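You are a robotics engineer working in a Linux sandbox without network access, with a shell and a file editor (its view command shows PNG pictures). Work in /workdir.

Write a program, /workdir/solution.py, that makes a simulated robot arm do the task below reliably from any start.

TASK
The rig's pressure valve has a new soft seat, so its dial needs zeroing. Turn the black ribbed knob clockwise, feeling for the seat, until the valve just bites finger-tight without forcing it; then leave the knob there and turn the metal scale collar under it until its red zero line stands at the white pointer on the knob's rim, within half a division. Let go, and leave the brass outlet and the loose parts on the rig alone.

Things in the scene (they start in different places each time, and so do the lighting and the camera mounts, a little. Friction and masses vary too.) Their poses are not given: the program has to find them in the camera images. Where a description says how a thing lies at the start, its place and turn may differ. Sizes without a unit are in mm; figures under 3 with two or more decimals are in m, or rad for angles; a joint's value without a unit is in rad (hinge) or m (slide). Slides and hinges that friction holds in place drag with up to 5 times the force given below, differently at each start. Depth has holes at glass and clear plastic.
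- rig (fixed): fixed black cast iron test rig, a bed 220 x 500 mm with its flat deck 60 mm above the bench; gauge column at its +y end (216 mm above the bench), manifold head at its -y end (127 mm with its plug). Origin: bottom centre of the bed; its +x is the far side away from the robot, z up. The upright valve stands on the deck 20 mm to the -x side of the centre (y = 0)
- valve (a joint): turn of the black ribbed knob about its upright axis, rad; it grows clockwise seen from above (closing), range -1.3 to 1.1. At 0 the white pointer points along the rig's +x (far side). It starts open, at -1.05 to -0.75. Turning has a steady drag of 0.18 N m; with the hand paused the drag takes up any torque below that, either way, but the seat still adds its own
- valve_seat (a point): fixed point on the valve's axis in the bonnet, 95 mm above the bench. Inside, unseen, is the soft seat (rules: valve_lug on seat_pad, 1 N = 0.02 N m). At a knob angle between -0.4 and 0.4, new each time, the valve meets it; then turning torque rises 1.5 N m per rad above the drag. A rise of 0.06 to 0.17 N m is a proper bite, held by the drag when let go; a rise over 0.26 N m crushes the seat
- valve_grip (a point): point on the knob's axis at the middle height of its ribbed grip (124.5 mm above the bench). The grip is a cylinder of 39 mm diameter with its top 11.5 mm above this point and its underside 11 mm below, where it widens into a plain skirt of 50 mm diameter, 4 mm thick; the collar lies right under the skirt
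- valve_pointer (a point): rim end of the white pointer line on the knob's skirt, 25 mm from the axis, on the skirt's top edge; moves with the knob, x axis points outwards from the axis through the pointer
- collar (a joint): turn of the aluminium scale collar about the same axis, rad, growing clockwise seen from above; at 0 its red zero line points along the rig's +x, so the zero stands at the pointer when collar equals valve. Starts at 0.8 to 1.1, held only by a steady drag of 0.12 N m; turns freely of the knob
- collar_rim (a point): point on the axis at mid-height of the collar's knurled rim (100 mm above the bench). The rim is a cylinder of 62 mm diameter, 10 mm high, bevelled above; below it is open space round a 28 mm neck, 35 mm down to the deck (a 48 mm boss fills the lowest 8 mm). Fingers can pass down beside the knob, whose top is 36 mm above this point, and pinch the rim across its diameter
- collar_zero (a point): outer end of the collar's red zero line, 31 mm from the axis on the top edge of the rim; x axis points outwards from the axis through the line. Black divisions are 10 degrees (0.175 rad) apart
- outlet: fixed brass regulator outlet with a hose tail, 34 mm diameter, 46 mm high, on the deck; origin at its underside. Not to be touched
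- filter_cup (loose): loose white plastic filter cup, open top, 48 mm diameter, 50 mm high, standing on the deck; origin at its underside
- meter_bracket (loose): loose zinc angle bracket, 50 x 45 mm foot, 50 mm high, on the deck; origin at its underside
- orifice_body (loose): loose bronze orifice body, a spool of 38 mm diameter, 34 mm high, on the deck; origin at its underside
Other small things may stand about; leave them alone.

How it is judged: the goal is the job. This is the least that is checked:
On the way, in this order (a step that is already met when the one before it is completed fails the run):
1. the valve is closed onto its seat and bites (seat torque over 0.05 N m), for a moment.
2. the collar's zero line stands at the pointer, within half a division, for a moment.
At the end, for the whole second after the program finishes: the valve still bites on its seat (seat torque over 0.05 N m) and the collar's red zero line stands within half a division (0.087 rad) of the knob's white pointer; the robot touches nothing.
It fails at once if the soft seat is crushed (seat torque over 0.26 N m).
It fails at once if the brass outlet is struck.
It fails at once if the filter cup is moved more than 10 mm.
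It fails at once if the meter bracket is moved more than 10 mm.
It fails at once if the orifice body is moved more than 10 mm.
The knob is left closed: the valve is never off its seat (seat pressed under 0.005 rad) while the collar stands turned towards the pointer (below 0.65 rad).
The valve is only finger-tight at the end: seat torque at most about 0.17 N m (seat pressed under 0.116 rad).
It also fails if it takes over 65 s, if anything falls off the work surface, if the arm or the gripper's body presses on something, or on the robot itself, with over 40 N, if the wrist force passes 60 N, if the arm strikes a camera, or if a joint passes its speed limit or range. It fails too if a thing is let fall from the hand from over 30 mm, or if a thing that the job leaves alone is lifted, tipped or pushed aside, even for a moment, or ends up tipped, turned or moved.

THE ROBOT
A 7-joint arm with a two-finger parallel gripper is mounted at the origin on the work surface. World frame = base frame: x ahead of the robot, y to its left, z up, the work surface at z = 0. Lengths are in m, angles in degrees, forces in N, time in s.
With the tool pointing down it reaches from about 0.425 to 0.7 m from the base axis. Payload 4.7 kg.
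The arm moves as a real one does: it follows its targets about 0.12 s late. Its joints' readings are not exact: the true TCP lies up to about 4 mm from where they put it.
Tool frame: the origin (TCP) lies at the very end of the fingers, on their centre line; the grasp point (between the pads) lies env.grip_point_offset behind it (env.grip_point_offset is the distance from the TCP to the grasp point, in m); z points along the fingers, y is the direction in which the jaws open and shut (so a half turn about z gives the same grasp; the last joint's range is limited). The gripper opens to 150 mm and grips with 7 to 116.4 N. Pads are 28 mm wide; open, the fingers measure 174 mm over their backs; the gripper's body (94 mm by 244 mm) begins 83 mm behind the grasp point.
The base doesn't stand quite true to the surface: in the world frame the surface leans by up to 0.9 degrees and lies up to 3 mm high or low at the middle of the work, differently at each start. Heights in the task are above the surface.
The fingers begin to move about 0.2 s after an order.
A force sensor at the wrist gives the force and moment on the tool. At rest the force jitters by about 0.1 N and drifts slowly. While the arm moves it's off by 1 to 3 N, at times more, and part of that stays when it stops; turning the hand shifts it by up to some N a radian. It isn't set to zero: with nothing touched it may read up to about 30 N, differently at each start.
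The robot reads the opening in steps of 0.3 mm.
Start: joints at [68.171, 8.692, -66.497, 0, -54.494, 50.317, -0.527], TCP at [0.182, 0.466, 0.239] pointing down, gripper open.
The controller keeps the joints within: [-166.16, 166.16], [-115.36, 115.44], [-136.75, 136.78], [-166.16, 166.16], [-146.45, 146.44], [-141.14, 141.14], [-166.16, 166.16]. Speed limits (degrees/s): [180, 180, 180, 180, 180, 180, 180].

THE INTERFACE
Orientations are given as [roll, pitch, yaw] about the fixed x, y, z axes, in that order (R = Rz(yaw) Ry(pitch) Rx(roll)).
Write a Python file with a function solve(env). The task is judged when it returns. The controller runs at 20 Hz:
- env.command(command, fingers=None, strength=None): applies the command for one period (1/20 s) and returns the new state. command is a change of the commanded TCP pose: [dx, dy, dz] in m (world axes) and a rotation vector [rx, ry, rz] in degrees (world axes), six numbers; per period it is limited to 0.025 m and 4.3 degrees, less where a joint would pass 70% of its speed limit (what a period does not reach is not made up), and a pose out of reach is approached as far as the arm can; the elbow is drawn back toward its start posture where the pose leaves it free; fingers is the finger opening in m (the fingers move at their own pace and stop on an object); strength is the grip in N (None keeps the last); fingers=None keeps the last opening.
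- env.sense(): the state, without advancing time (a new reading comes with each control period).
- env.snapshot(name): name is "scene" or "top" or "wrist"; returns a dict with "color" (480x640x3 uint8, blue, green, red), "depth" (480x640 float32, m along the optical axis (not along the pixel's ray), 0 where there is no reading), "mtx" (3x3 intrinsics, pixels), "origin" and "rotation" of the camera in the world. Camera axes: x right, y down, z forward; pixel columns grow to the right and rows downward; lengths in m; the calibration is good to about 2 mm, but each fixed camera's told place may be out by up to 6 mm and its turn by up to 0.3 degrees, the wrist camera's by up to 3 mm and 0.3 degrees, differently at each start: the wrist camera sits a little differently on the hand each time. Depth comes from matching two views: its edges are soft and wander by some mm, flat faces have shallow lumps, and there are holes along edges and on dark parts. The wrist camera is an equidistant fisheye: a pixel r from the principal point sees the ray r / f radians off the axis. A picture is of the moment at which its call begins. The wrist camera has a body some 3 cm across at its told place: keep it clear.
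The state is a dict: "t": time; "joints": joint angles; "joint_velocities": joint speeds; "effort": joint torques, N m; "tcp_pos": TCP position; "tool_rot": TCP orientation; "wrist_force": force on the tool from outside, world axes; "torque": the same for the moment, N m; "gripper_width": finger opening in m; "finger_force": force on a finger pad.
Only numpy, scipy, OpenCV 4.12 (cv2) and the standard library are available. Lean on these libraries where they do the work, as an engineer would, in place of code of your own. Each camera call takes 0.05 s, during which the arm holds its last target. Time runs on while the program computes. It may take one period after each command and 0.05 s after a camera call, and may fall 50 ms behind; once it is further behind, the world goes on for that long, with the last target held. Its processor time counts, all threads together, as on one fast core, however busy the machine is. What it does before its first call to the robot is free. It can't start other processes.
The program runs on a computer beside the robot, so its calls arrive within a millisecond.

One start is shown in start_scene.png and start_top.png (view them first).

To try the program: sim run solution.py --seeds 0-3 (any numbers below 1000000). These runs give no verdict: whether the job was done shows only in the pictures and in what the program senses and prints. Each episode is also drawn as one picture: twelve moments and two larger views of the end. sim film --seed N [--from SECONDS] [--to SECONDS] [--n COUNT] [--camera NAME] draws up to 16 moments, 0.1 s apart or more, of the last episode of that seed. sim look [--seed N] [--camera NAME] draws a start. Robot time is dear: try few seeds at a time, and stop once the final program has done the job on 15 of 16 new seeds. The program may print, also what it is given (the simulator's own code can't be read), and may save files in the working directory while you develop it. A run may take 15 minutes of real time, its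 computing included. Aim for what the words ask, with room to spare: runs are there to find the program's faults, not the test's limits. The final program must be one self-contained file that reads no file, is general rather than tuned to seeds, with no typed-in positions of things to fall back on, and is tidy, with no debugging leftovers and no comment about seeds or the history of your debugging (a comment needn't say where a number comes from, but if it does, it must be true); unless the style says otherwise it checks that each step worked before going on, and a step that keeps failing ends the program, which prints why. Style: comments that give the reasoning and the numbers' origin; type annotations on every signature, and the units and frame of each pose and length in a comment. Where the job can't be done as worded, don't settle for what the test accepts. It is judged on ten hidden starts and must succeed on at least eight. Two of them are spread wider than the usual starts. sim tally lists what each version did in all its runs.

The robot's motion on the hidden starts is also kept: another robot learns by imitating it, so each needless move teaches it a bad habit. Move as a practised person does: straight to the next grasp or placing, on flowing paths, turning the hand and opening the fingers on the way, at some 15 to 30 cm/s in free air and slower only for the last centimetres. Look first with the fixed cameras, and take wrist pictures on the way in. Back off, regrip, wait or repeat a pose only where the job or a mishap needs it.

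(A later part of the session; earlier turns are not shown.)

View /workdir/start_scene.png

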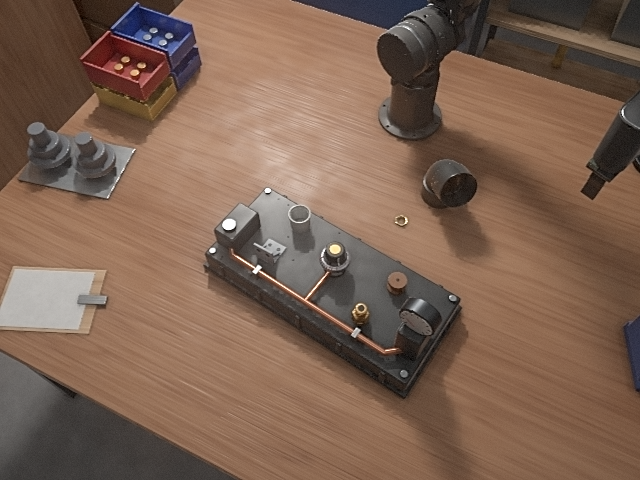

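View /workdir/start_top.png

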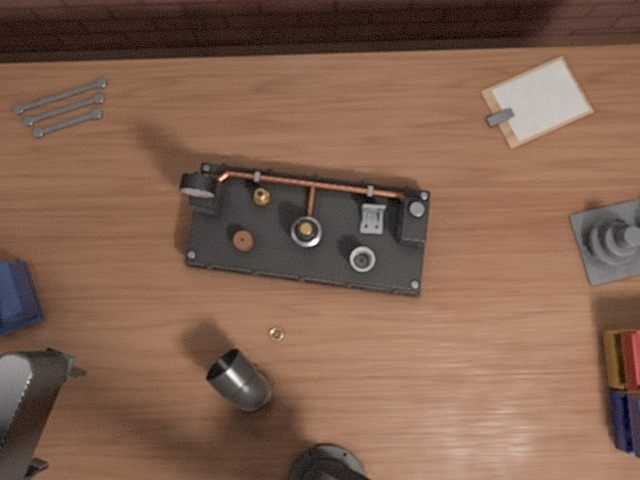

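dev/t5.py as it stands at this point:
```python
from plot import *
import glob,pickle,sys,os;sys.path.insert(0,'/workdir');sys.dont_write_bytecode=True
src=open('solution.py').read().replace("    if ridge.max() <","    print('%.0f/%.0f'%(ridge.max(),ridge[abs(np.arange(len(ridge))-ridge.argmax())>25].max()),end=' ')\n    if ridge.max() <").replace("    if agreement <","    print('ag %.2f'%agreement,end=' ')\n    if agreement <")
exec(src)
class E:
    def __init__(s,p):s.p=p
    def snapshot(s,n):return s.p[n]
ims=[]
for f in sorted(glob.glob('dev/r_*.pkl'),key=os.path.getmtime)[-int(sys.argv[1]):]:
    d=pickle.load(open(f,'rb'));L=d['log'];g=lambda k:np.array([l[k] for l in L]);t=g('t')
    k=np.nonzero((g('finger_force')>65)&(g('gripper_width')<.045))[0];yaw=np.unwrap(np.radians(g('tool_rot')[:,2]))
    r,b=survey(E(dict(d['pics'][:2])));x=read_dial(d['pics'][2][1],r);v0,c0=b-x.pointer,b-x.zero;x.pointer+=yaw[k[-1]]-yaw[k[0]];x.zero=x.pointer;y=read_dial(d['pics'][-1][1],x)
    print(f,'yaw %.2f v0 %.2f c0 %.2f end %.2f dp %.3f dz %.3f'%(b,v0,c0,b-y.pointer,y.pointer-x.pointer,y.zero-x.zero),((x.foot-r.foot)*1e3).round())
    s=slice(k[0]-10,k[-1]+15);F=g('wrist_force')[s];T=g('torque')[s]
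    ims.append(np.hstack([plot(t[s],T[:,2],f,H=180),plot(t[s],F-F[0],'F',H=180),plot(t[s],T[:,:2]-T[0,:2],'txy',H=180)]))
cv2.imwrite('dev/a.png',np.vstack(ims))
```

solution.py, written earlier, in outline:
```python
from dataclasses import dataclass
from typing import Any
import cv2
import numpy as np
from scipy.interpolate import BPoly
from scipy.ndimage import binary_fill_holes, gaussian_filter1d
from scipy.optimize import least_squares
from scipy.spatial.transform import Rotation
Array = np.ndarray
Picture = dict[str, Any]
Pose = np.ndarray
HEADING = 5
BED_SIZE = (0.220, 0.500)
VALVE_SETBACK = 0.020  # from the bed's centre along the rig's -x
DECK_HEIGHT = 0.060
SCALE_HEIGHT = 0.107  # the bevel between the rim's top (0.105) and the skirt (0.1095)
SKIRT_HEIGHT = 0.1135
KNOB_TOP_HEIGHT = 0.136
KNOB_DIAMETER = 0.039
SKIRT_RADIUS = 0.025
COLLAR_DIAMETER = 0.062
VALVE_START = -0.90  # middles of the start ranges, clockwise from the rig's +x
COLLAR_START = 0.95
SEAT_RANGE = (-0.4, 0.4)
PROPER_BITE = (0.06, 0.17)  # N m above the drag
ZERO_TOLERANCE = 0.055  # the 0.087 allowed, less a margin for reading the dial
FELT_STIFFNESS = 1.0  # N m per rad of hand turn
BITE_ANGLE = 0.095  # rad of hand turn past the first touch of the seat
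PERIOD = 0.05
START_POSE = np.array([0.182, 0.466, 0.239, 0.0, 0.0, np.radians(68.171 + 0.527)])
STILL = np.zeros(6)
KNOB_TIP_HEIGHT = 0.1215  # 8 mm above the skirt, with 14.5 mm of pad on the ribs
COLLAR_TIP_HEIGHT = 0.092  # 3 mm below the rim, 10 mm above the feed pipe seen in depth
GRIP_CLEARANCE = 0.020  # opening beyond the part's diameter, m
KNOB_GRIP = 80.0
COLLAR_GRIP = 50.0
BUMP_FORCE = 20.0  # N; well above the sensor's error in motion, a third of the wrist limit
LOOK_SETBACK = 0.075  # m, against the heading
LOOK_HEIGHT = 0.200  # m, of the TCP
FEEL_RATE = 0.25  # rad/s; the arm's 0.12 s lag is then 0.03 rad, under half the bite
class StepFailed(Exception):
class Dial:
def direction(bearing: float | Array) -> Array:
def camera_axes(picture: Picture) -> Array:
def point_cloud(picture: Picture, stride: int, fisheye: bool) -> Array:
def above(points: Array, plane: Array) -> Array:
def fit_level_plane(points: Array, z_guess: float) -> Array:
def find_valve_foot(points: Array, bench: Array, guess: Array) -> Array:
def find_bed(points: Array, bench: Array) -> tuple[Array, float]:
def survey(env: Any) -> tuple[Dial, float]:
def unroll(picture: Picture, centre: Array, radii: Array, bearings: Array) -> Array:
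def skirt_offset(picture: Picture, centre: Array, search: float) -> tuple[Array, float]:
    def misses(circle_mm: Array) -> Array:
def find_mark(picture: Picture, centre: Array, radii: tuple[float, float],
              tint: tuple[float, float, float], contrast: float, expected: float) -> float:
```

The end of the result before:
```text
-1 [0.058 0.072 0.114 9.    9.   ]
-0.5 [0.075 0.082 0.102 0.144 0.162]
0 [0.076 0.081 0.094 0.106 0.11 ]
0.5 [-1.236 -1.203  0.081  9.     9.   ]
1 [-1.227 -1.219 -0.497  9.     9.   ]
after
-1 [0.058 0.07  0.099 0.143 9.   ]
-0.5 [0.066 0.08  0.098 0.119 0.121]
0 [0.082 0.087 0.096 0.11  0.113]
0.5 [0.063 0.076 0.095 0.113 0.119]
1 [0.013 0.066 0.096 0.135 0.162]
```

```bash
cd /workdir; cat solution.py dev/wrap.py > dev/run.py && sim run dev/run.py --seeds 200-207 | grep -v -e drawn -e printed && python3 dev/an.py 8 && python3 dev/t5.py 8
```

View /workdir/dev/b.png

```text
seed 200: ran (16.35 s)
  peaks (forces smoothed over 0.04 s; joint_speed as a share of its limit): {'wrist_N': 11.68, 'joint_speed': 0.28}
    Valve bites with 0.094 N m after a turn of 1.249 rad
    Zero line stands +0.015 rad from the pointer
    Done: the valve is seated and its dial zeroed
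    id 5001 valve [ 0.616 -0.069  0.125]
seed 201: ran (15.5 s)
  peaks (forces smoothed over 0.04 s; joint_speed as a share of its limit): {'wrist_N': 7.75, 'joint_speed': 0.31}
    Valve bites with 0.094 N m after a turn of 1.031 rad
    Zero line stands +0.005 rad from the pointer
    Done: the valve is seated and its dial zeroed
    id 15175 valve [ 0.6   -0.033  0.121]
seed 202: ran (16.15 s)
  peaks (forces smoothed over 0.04 s; joint_speed as a share of its limit): {'wrist_N': 7.93, 'joint_speed': 0.32}
    Valve bites with 0.091 N m after a turn of 1.129 rad
    Zero line stands +0.000 rad from the pointer
    Done: the valve is seated and its dial zeroed
    id 21051 valve [ 0.521 -0.124  0.118]
seed 203: ran (16.8 s)
  peaks (forces smoothed over 0.04 s; joint_speed as a share of its limit): {'wrist_N': 6.67, 'joint_speed': 0.31}
    Valve bites with 0.094 N m after a turn of 1.284 rad
    Zero line stands +0.020 rad from the pointer
    Done: the valve is seated and its dial zeroed
    id 41569 valve [ 0.634 -0.08   0.124]
seed 204: ran (14.75 s)
  peaks (forces smoothed over 0.04 s; joint_speed as a share of its limit): {'wrist_N': 13.54, 'joint_speed': 0.36}
    Valve bites with 0.092 N m after a turn of 0.831 rad
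    Zero line stands -0.020 rad from the pointer
    Done: the valve is seated and its dial zeroed
    id 12113 valve [0.6   0.057 0.126]
seed 205: ran (16.15 s)
  peaks (forces smoothed over 0.04 s; joint_speed as a share of its limit): {'wrist_N': 7.78, 'joint_speed': 0.27}
    Valve bites with 0.092 N m after a turn of 1.361 rad
    Zero line stands -0.040 rad from the pointer
    Done: the valve is seated and its dial zeroed
    id 8028 valve [0.543 0.007 0.126]
seed 206: ran (15.2 s)
  peaks (forces smoothed over 0.04 s; joint_speed as a share of its limit): {'wrist_N': 5.91, 'joint_speed': 0.29}
    Valve bites with 0.091 N m after a turn of 1.084 rad
    Zero line stands +0.015 rad from the pointer
    Done: the valve is seated and its dial zeroed
    id 7727 valve [0.567 0.038 0.121]
seed 207: ran (15.1 s)
  peaks (forces smoothed over 0.04 s; joint_speed as a share of its limit): {'wrist_N': 7.5, 'joint_speed': 0.34}
    Valve bites with 0.095 N m after a turn of 0.978 rad
    Zero line stands -0.015 rad from the pointer
    Done: the valve is seated and its dial zeroed
    id 28059 valve [ 0.526 -0.008  0.125]
8 run
dev/r_15175.pkl pressed 0.087 rise 0.109 slope 1.25 drift -0.01 drag 0.41 rms 0.007 | F knob 5.5 collar 5.3 | gap 0.10 j7 0..87
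dev/r_21051.pkl pressed 0.102 rise 0.091 slope 0.89 drift -0.14 drag 0.26 rms 0.008 | F knob 4.5 collar 8.0 | gap 0.10 j7 0..94
dev/r_41569.pkl pressed 0.095 rise 0.099 slope 1.04 drift 0.10 drag 0.53 rms 0.006 | F knob 8.0 collar 6.7 | gap 0.10 j7 0..102
dev/r_5001.pkl pressed 0.092 rise 0.098 slope 1.06 drift -0.06 drag 0.52 rms 0.008 | F knob 4.3 collar 8.9 | gap 0.10 j7 0..100
dev/r_12113.pkl pressed 0.094 rise 0.097 slope 1.03 drift 0.02 drag 0.32 rms 0.006 | F knob 5.4 collar 10.3 | gap 0.10 j7 0..76
dev/r_8028.pkl pressed 0.097 rise 0.098 slope 1.01 drift -0.04 drag 0.74 rms 0.007 | F knob 4.4 collar 5.1 | gap 0.10 j7 0..107
dev/r_28059.pkl pressed 0.093 rise 0.099 slope 1.06 drift 0.05 drag 0.55 rms 0.008 | F knob 5.5 collar 7.8 | gap 0.10 j7 0..85
dev/r_7727.pkl pressed 0.085 rise 0.098 slope 1.15 drift -0.08 drag 0.24 rms 0.005 | F knob 3.2 collar 6.1 | gap 0.10 j7 0..91
ag 0.99 77/1 30/-0 ag 0.99 77/6 25/-0 dev/r_15175.pkl yaw 0.06 v0 -0.98 c0 0.88 end 0.06 dp -0.005 dz 0.000 [-4. -3.  6.]
ag 1.00 73/5 18/-0 ag 0.99 75/3 20/-0 dev/r_21051.pkl yaw 0.12 v0 -0.93 c0 1.07 end 0.20 dp 0.005 dz 0.000 [-3.  4.  1.]
ag 0.99 72/2 21/0 ag 0.99 59/9 14/-1 dev/r_41569.pkl yaw -0.19 v0 -1.05 c0 1.03 end 0.26 dp -0.020 dz 0.000 [-2. -1. -5.]
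ag 0.99 74/0 28/-1 ag 0.99 82/3 21/-1 dev/r_5001.pkl yaw -0.23 v0 -0.94 c0 0.95 end 0.34 dp -0.020 dz -0.005 [ 4.  4. -4.]
ag 0.98 79/3 23/0 ag 0.99 84/3 18/-0 dev/r_12113.pkl yaw -0.19 v0 -0.99 c0 0.96 end -0.17 dp 0.010 dz -0.010 [-3.  4.  6.]
ag 0.99 73/1 22/-0 ag 0.99 81/4 21/-0 dev/r_8028.pkl yaw -0.21 v0 -0.94 c0 1.00 end 0.39 dp 0.030 dz -0.010 [ 2.  1. -3.]
ag 1.00 64/4 20/-0 ag 0.99 76/2 21/1 dev/r_28059.pkl yaw 0.04 v0 -1.00 c0 0.95 end -0.04 dp 0.020 dz 0.005 [ 7.  4. -3.]
ag 0.99 63/-0 22/0 ag 0.99 69/0 18/-1 dev/r_7727.pkl yaw -0.10 v0 -0.90 c0 0.88 end 0.20 dp -0.010 dz 0.000 [-0.  2.  2.]
```

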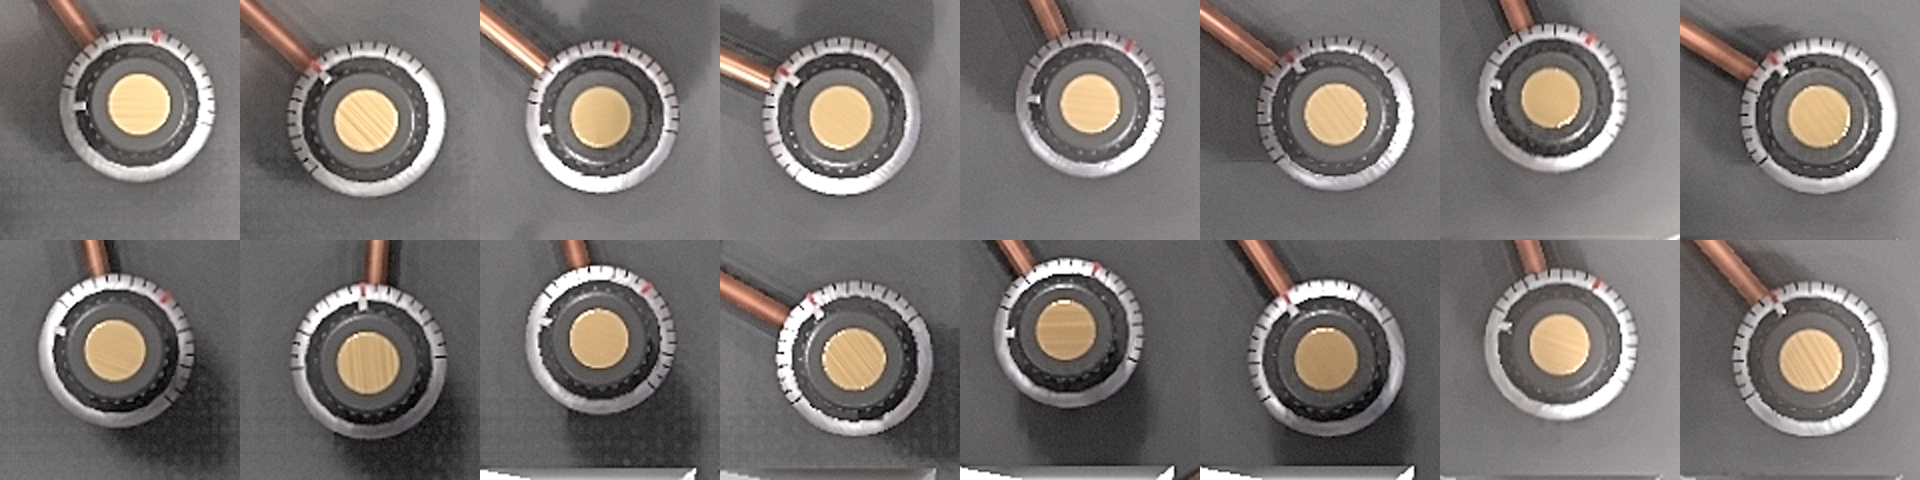

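```bash
cd /workdir; sim run dev/run.py --seeds 208-213 | grep -v -e drawn -e printed && python3 dev/an.py 6; sim run solution.py --seeds 214-215
cat > dev/t6.py <<'E'
import glob,pickle,sys,os;sys.path.insert(0,'/workdir');sys.dont_write_bytecode=True
from solution import *
class E:
    def __init__(s,p):s.p=p
    def snapshot(s,n):return s.p[n]
for f in sorted(glob.glob('dev/r_*.pkl'),key=os.path.getmtime)[-14:]:
    d=pickle.load(open(f,'rb'));L=d['log'];g=lambda k:np.array([l[k] for l in L])
    r,b=survey(E(dict(d['pics'][:2])));x=read_dial(d['pics'][2][1],r);P=point_cloud(d['pics'][2][1],2,True)-x.foot;rr=np.hypot(*P[:,:2].T)
    near=np.sort(rr[(P[:,2]>.088)&(P[:,2]<.115)&(rr>.045)])[20]
    G=point_cloud(d['pics'][0][1],1,False);G=G[(G[:,2]-r.foot[2]>.17)&(np.linalg.norm(G[:,:2]-r.foot[:2],axis=1)<.28)]
    print(f,'nearest part r %.3f'%near,'TCP-gauge %.3f'%np.linalg.norm(g('tcp_pos')[:,None]-G,axis=2).min())
E
python3 dev/t6.py
cat solution.py - > dev/fault.py <<'E'

_tc=turn_collar;_n=[]
def turn_collar(h,g):
    _tc(h,g-(0 if _n else .15));_n.append(1)
E
sim run dev/fault.py --seeds 3
```

View /workdir/dev/b.png

```text
seed 208: ran (16.15 s)
  peaks (forces smoothed over 0.04 s; joint_speed as a share of its limit): {'wrist_N': 7.54, 'joint_speed': 0.28}
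    Valve bites with 0.095 N m after a turn of 1.178 rad
    Zero line stands +0.010 rad from the pointer
    Done: the valve is seated and its dial zeroed
    id 10043 valve [ 0.657 -0.058  0.124]
seed 209: ran (15.15 s)
  peaks (forces smoothed over 0.04 s; joint_speed as a share of its limit): {'wrist_N': 5.89, 'joint_speed': 0.29}
    Valve bites with 0.092 N m after a turn of 1.147 rad
    Zero line stands -0.025 rad from the pointer
    Done: the valve is seated and its dial zeroed
    id 5943 valve [0.564 0.094 0.126]
seed 210: ran (14.8 s)
  peaks (forces smoothed over 0.04 s; joint_speed as a share of its limit): {'wrist_N': 8.61, 'joint_speed': 0.38}
    Valve bites with 0.094 N m after a turn of 0.709 rad
    Zero line stands -0.015 rad from the pointer
    Done: the valve is seated and its dial zeroed
    id 1052 valve [ 0.649 -0.024  0.121]
seed 211: ran (14.2 s)
  peaks (forces smoothed over 0.04 s; joint_speed as a share of its limit): {'wrist_N': 6.79, 'joint_speed': 0.38}
    Valve bites with 0.092 N m after a turn of 0.512 rad
    Zero line stands +0.010 rad from the pointer
    Done: the valve is seated and its dial zeroed
    id 6019 valve [ 0.554 -0.107  0.12 ]
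seed 212: ran (16.2 s)
  peaks (forces smoothed over 0.04 s; joint_speed as a share of its limit): {'wrist_N': 7.33, 'joint_speed': 0.27}
    Valve bites with 0.091 N m after a turn of 1.294 rad
    Zero line stands -0.025 rad from the pointer
    Done: the valve is seated and its dial zeroed
    id 30228 valve [ 0.483 -0.12   0.125]
seed 213: ran (16.35 s)
  peaks (forces smoothed over 0.04 s; joint_speed as a share of its limit): {'wrist_N': 3.79, 'joint_speed': 0.27}
    Valve bites with 0.091 N m after a turn of 1.396 rad
    Zero line stands -0.030 rad from the pointer
    Done: the valve is seated and its dial zeroed
    id 1764 valve [0.624 0.08  0.124]
6 run
dev/r_5943.pkl pressed 0.093 rise 0.100 slope 1.08 drift 0.13 drag 0.41 rms 0.006 | F knob 3.2 collar 2.8 | gap 0.10 j7 0..95
dev/r_10043.pkl pressed 0.097 rise 0.104 slope 1.08 drift -0.07 drag 0.17 rms 0.009 | F knob 10.7 collar 6.3 | gap 0.10 j7 0..96
dev/r_6019.pkl pressed 0.095 rise 0.095 slope 1.00 drift -0.11 drag 0.83 rms 0.009 | F knob 4.8 collar 7.2 | gap 0.10 j7 -22..58
dev/r_1052.pkl pressed 0.104 rise 0.094 slope 0.91 drift 0.16 drag 0.47 rms 0.009 | F knob 7.1 collar 6.8 | gap 0.10 j7 -6..70
dev/r_1764.pkl pressed 0.096 rise 0.096 slope 1.00 drift -0.09 drag 0.67 rms 0.007 | F knob 4.9 collar 3.3 | gap 0.10 j7 0..109
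dev/r_30228.pkl pressed 0.098 rise 0.091 slope 0.93 drift 0.15 drag 0.96 rms 0.007 | F knob 7.2 collar 6.4 | gap 0.10 j7 0..104
seed 214: ran (15.15 s)
  peaks (forces smoothed over 0.04 s; joint_speed as a share of its limit): {'wrist_N': 6.37, 'joint_speed': 0.32}
  printed:
    Valve bites with 0.091 N m after a turn of 1.114 rad
    Zero line stands -0.015 rad from the pointer
    Done: the valve is seated and its dial zeroed
seed 215: ran (16.55 s)
  peaks (forces smoothed over 0.04 s; joint_speed as a share of its limit): {'wrist_N': 5.93, 'joint_speed': 0.31}
  printed:
    Valve bites with 0.091 N m after a turn of 1.264 rad
    Zero line stands -0.015 rad from the pointer
    Done: the valve is seated and its dial zeroed
seed 214 drawn, picture: /workdir/pics/film_35_214.png
seed 215 drawn, picture: /workdir/pics/film_35_215.png
2 run
dev/r_15175.pkl nearest part r 0.103 TCP-gauge 0.158
dev/r_21051.pkl nearest part r 0.105 TCP-gauge 0.133
dev/r_41569.pkl nearest part r 0.104 TCP-gauge 0.151
dev/r_5001.pkl nearest part r 0.104 TCP-gauge 0.127
dev/r_12113.pkl nearest part r 0.105 TCP-gauge 0.185
dev/r_8028.pkl nearest part r 0.097 TCP-gauge 0.136
dev/r_28059.pkl nearest part r 0.103 TCP-gauge 0.169
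dev/r_7727.pkl nearest part r 0.092 TCP-gauge 0.155
dev/r_5943.pkl nearest part r 0.112 TCP-gauge 0.180
dev/r_10043.pkl nearest part r 0.112 TCP-gauge 0.127
dev/r_6019.pkl nearest part r 0.114 TCP-gauge 0.158
dev/r_1052.pkl nearest part r 0.100 TCP-gauge 0.168
dev/r_1764.pkl nearest part r 0.112 TCP-gauge 0.132
dev/r_30228.pkl nearest part r 0.109 TCP-gauge 0.108
seed 3: ran (17.75 s)
  peaks (forces smoothed over 0.04 s; joint_speed as a share of its limit): {'wrist_N': 9.02, 'joint_speed': 0.33}
  printed:
    Valve bites with 0.092 N m after a turn of 0.784 rad
    Zero line stands -0.175 rad from the pointer
    Zero line stands -0.015 rad from the pointer
    Done: the valve is seated and its dial zeroed
seed 3 drawn, picture: /workdir/pics/film_36_3.png
1 run
```

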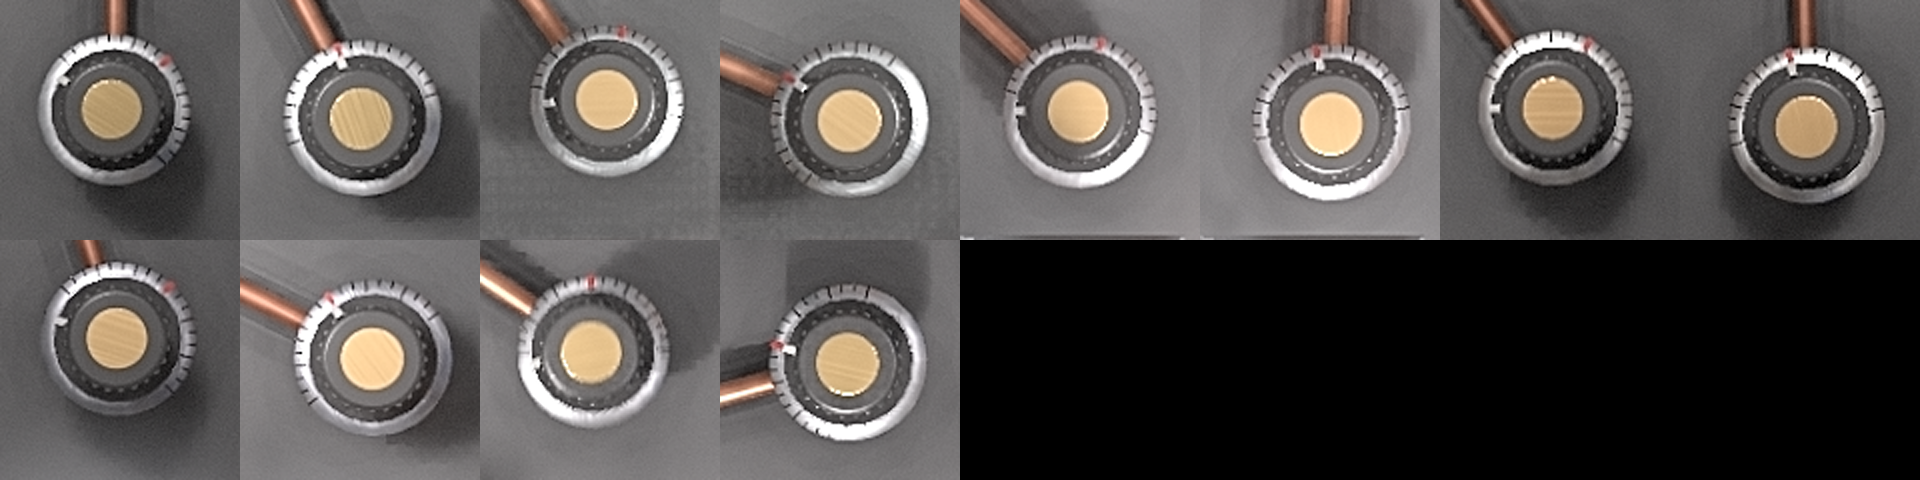

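View /workdir/pics/film_35_215.png

```bash
cd /workdir; sim tally; sed -n 28,75p solution.py; sed -n '/^def locate_seat/,/^def turn_collar/p' solution.py; grep -n -i -e seed -e 'open(' solution.py
```

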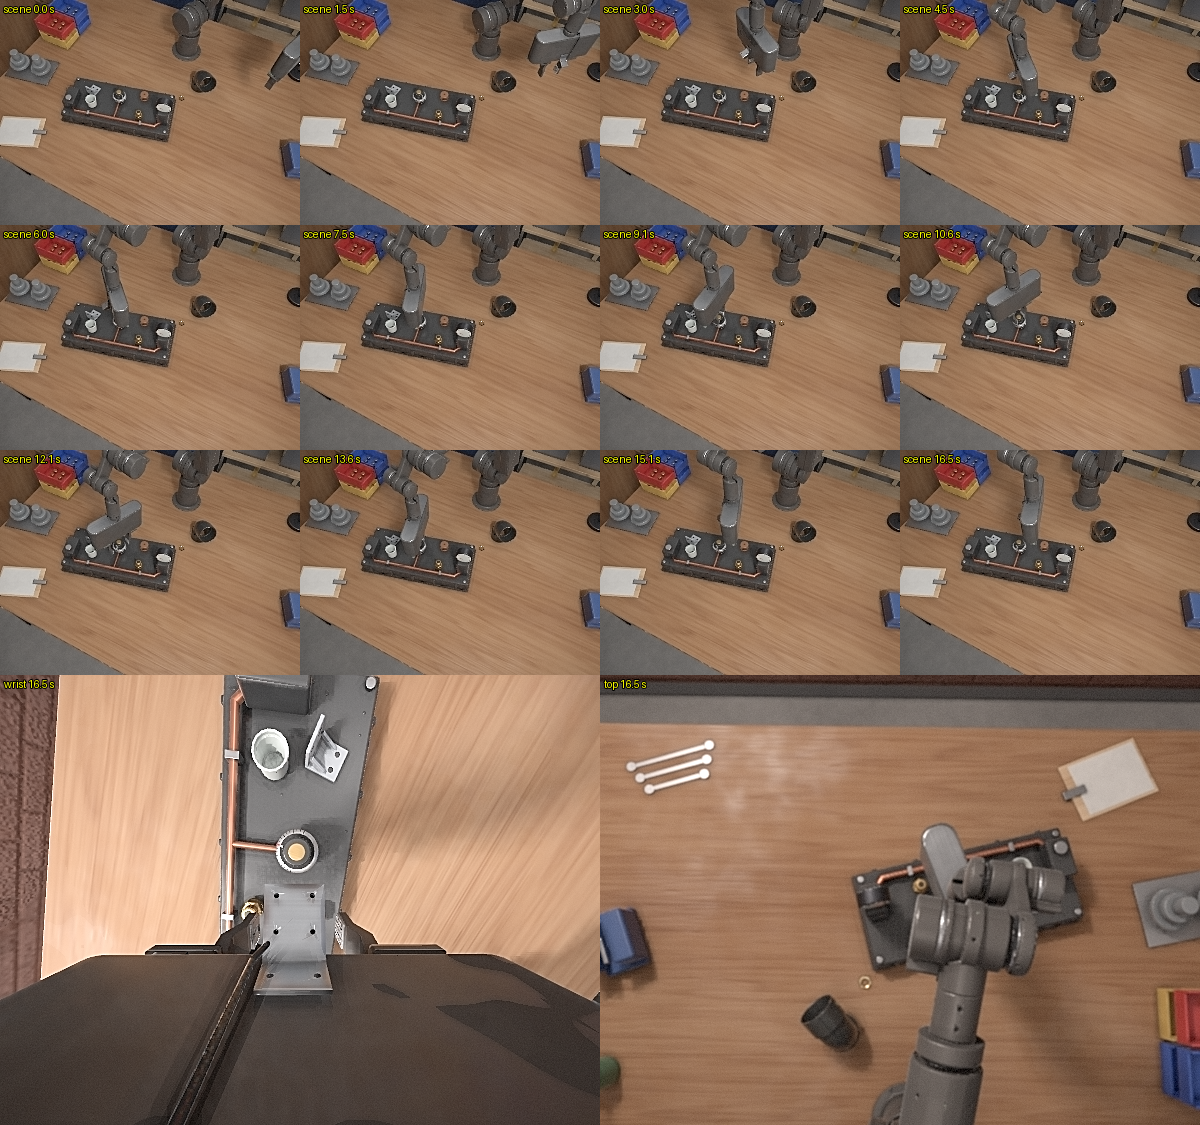

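```text
version 1, dev/p0.py: 4 runs, on seeds 0-3; peak wrist force 4 N, highest fall 0 mm, largest shift of a thing to be left alone 0 mm
version 2, dev/p1.py: 3 runs, on seeds 0-2; peak wrist force 6 N, highest fall 0 mm, largest shift of a thing to be left alone 0 mm
version 3, dev/p2.py: 3 runs, on seeds 0-2; peak wrist force 22 N, highest fall 0 mm, largest shift of a thing to be left alone 0 mm
version 4, dev/run.py: 3 runs, on seeds 1-3; peak wrist force 9 N, highest fall 0 mm, largest shift of a thing to be left alone 0 mm
version 5, dev/run.py: 6 runs, on seeds 100-105; peak wrist force 11 N, highest fall 0 mm, largest shift of a thing to be left alone 0 mm
version 6, dev/run.py: 14 runs, on seeds 200-213; peak wrist force 14 N, highest fall 0 mm, largest shift of a thing to be left alone 0 mm
version 7, solution.py as it stands: 2 runs, on seeds 214-215; peak wrist force 6 N, highest fall 0 mm, largest shift of a thing to be left alone 0 mm
version 8, dev/fault.py: 1 runs, on seeds 3; peak wrist force 9 N, highest fall 0 mm, largest shift of a thing to be left alone 0 mm
HEADING = 5

# The rig, from the task description (lengths and heights in m, angles in rad).
BED_SIZE = (0.220, 0.500)
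VALVE_SETBACK = 0.020  # from the bed's centre along the rig's -x
DECK_HEIGHT = 0.060
SCALE_HEIGHT = 0.107  # the bevel between the rim's top (0.105) and the skirt (0.1095)
SKIRT_HEIGHT = 0.1135
KNOB_TOP_HEIGHT = 0.136
KNOB_DIAMETER = 0.039
SKIRT_RADIUS = 0.025
COLLAR_DIAMETER = 0.062
VALVE_START = -0.90  # middles of the start ranges, clockwise from the rig's +x
COLLAR_START = 0.95
SEAT_RANGE = (-0.4, 0.4)
PROPER_BITE = (0.06, 0.17)  # N m above the drag
ZERO_TOLERANCE = 0.055  # the 0.087 allowed, less a margin for reading the dial

# Measured at the wrist, the seat's ramp is softer than the stated 1.5 N m per rad. The
# bite is a proper one by either figure: 0.095 N m as felt, 0.14 N m as stated.
FELT_STIFFNESS = 1.0  # N m per rad of hand turn
BITE_ANGLE = 0.095  # rad of hand turn past the first touch of the seat

# The robot. Its stated start is the controller's first target; the first readings lie
# some mm off it. The heading is joint 1 minus joint 7 of the stated start.
PERIOD = 0.05
START_POSE = np.array([0.182, 0.466, 0.239, 0.0, 0.0, np.radians(68.171 + 0.527)])
STILL = np.zeros(6)

# Fingertip heights (m) leave room for some 6 mm of camera and arm error either way.
KNOB_TIP_HEIGHT = 0.1215  # 8 mm above the skirt, with 14.5 mm of pad on the ribs
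COLLAR_TIP_HEIGHT = 0.092  # 3 mm below the rim, 10 mm above the feed pipe seen in depth
GRIP_CLEARANCE = 0.020  # opening beyond the part's diameter, m
# Five times the stated drag plus the bite is about 1 N m at the knob (0.6 at the collar);
# these grips (N) carry that down to a friction coefficient of a third.
KNOB_GRIP = 80.0
COLLAR_GRIP = 50.0
BUMP_FORCE = 20.0  # N; well above the sensor's error in motion, a third of the wrist limit

# A bracket on the hand hides the space between the fingers from the wrist camera, which
# sits 79 mm off the tool axis. With the TCP about that far short of the valve, the camera
# looks straight down on the whole dial.
LOOK_SETBACK = 0.075  # m, against the heading
LOOK_HEIGHT = 0.200  # m, of the TCP
FEEL_RATE = 0.25  # rad/s; the arm's 0.12 s lag is then 0.03 rad, under half the bite


class StepFailed(Exception):
def locate_seat(turns: Array, torques: Array, earliest: float) -> float:
    """The turn (rad, from earliest on) at which the seat began to press; the latest if it has not.

    The torque (N m) is fitted as an unknown drag, an unknown slope and the seat's known
    ramp. The sensor's zero can shift by 0.6 N m per rad of turn, so no fixed threshold
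    would do: only the bend in the curve marks the seat.
    """
    recent = turns > turns[-1] - 0.45  # short enough for the sensor's shift to be straight
    turns, torques = turns[recent], torques[recent]
    onsets = np.linspace(max(earliest, turns[-1] - 1.5 * BITE_ANGLE), turns[-1], 100)
    drags = torques[:, None] - FELT_STIFFNESS * np.maximum(turns[:, None] - onsets, 0.0)
    misfits = np.polyfit(turns, drags, 1, full=True)[1]
    return float(onsets[misfits.argmin()])


def close_valve(hand: Hand, valve_angle: float) -> float:
    """Turn the held knob on from valve_angle until it bites; return the clockwise turn (rad)."""
    first_target, first_heading = hand.target[HEADING], hand.heading()
    # The turns between which the seat and its bite lie, with 0.1 rad for error in valve_angle.
    earliest = SEAT_RANGE[0] - valve_angle - 0.1
    limit = SEAT_RANGE[1] - valve_angle + 0.1 + BITE_ANGLE
    samples: list[tuple[float, float]] = []  # clockwise turn (rad), resisting torque (N m)
    ordered = pressed = 0.0  # rad: turn commanded so far, and turn into the seat
    for tick in range(round((limit / FEEL_RATE + 3.0) / PERIOD)):
        turned = first_heading - hand.heading()
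        if turned > 0.06:  # by now the grip has wound up and the drag is steady
            samples.append((turned, hand.state["torque"][2]))
        if turned > earliest and len(samples) > 10:
            pressed = turned - locate_seat(*np.transpose(samples), earliest)
        if pressed > BITE_ANGLE - 0.005:
            break
        if turned > limit:
            raise StepFailed("no seat was felt in the range where it must lie")
        # Counting the turn that the lagging arm still owes, the hand eases into the bite
        # instead of running past it. It takes five periods to reach full rate.
        to_go = BITE_ANGLE - pressed - (ordered - turned)
        ordered += np.clip(0.5 * to_go, 0.0005, FEEL_RATE * PERIOD * min(1.0, (tick + 1) / 5))
        hand.twist(first_target - ordered)
    bite = FELT_STIFFNESS * pressed
    if not PROPER_BITE[0] < bite < PROPER_BITE[1]:
        raise StepFailed(f"the knob stopped with a seat torque of {bite:.3f} N m")
    print(f"Valve bites with {bite:.3f} N m after a turn of {turned:.3f} rad")
    return turned


def turn_collar(hand: Hand, gap: float) -> None:
```

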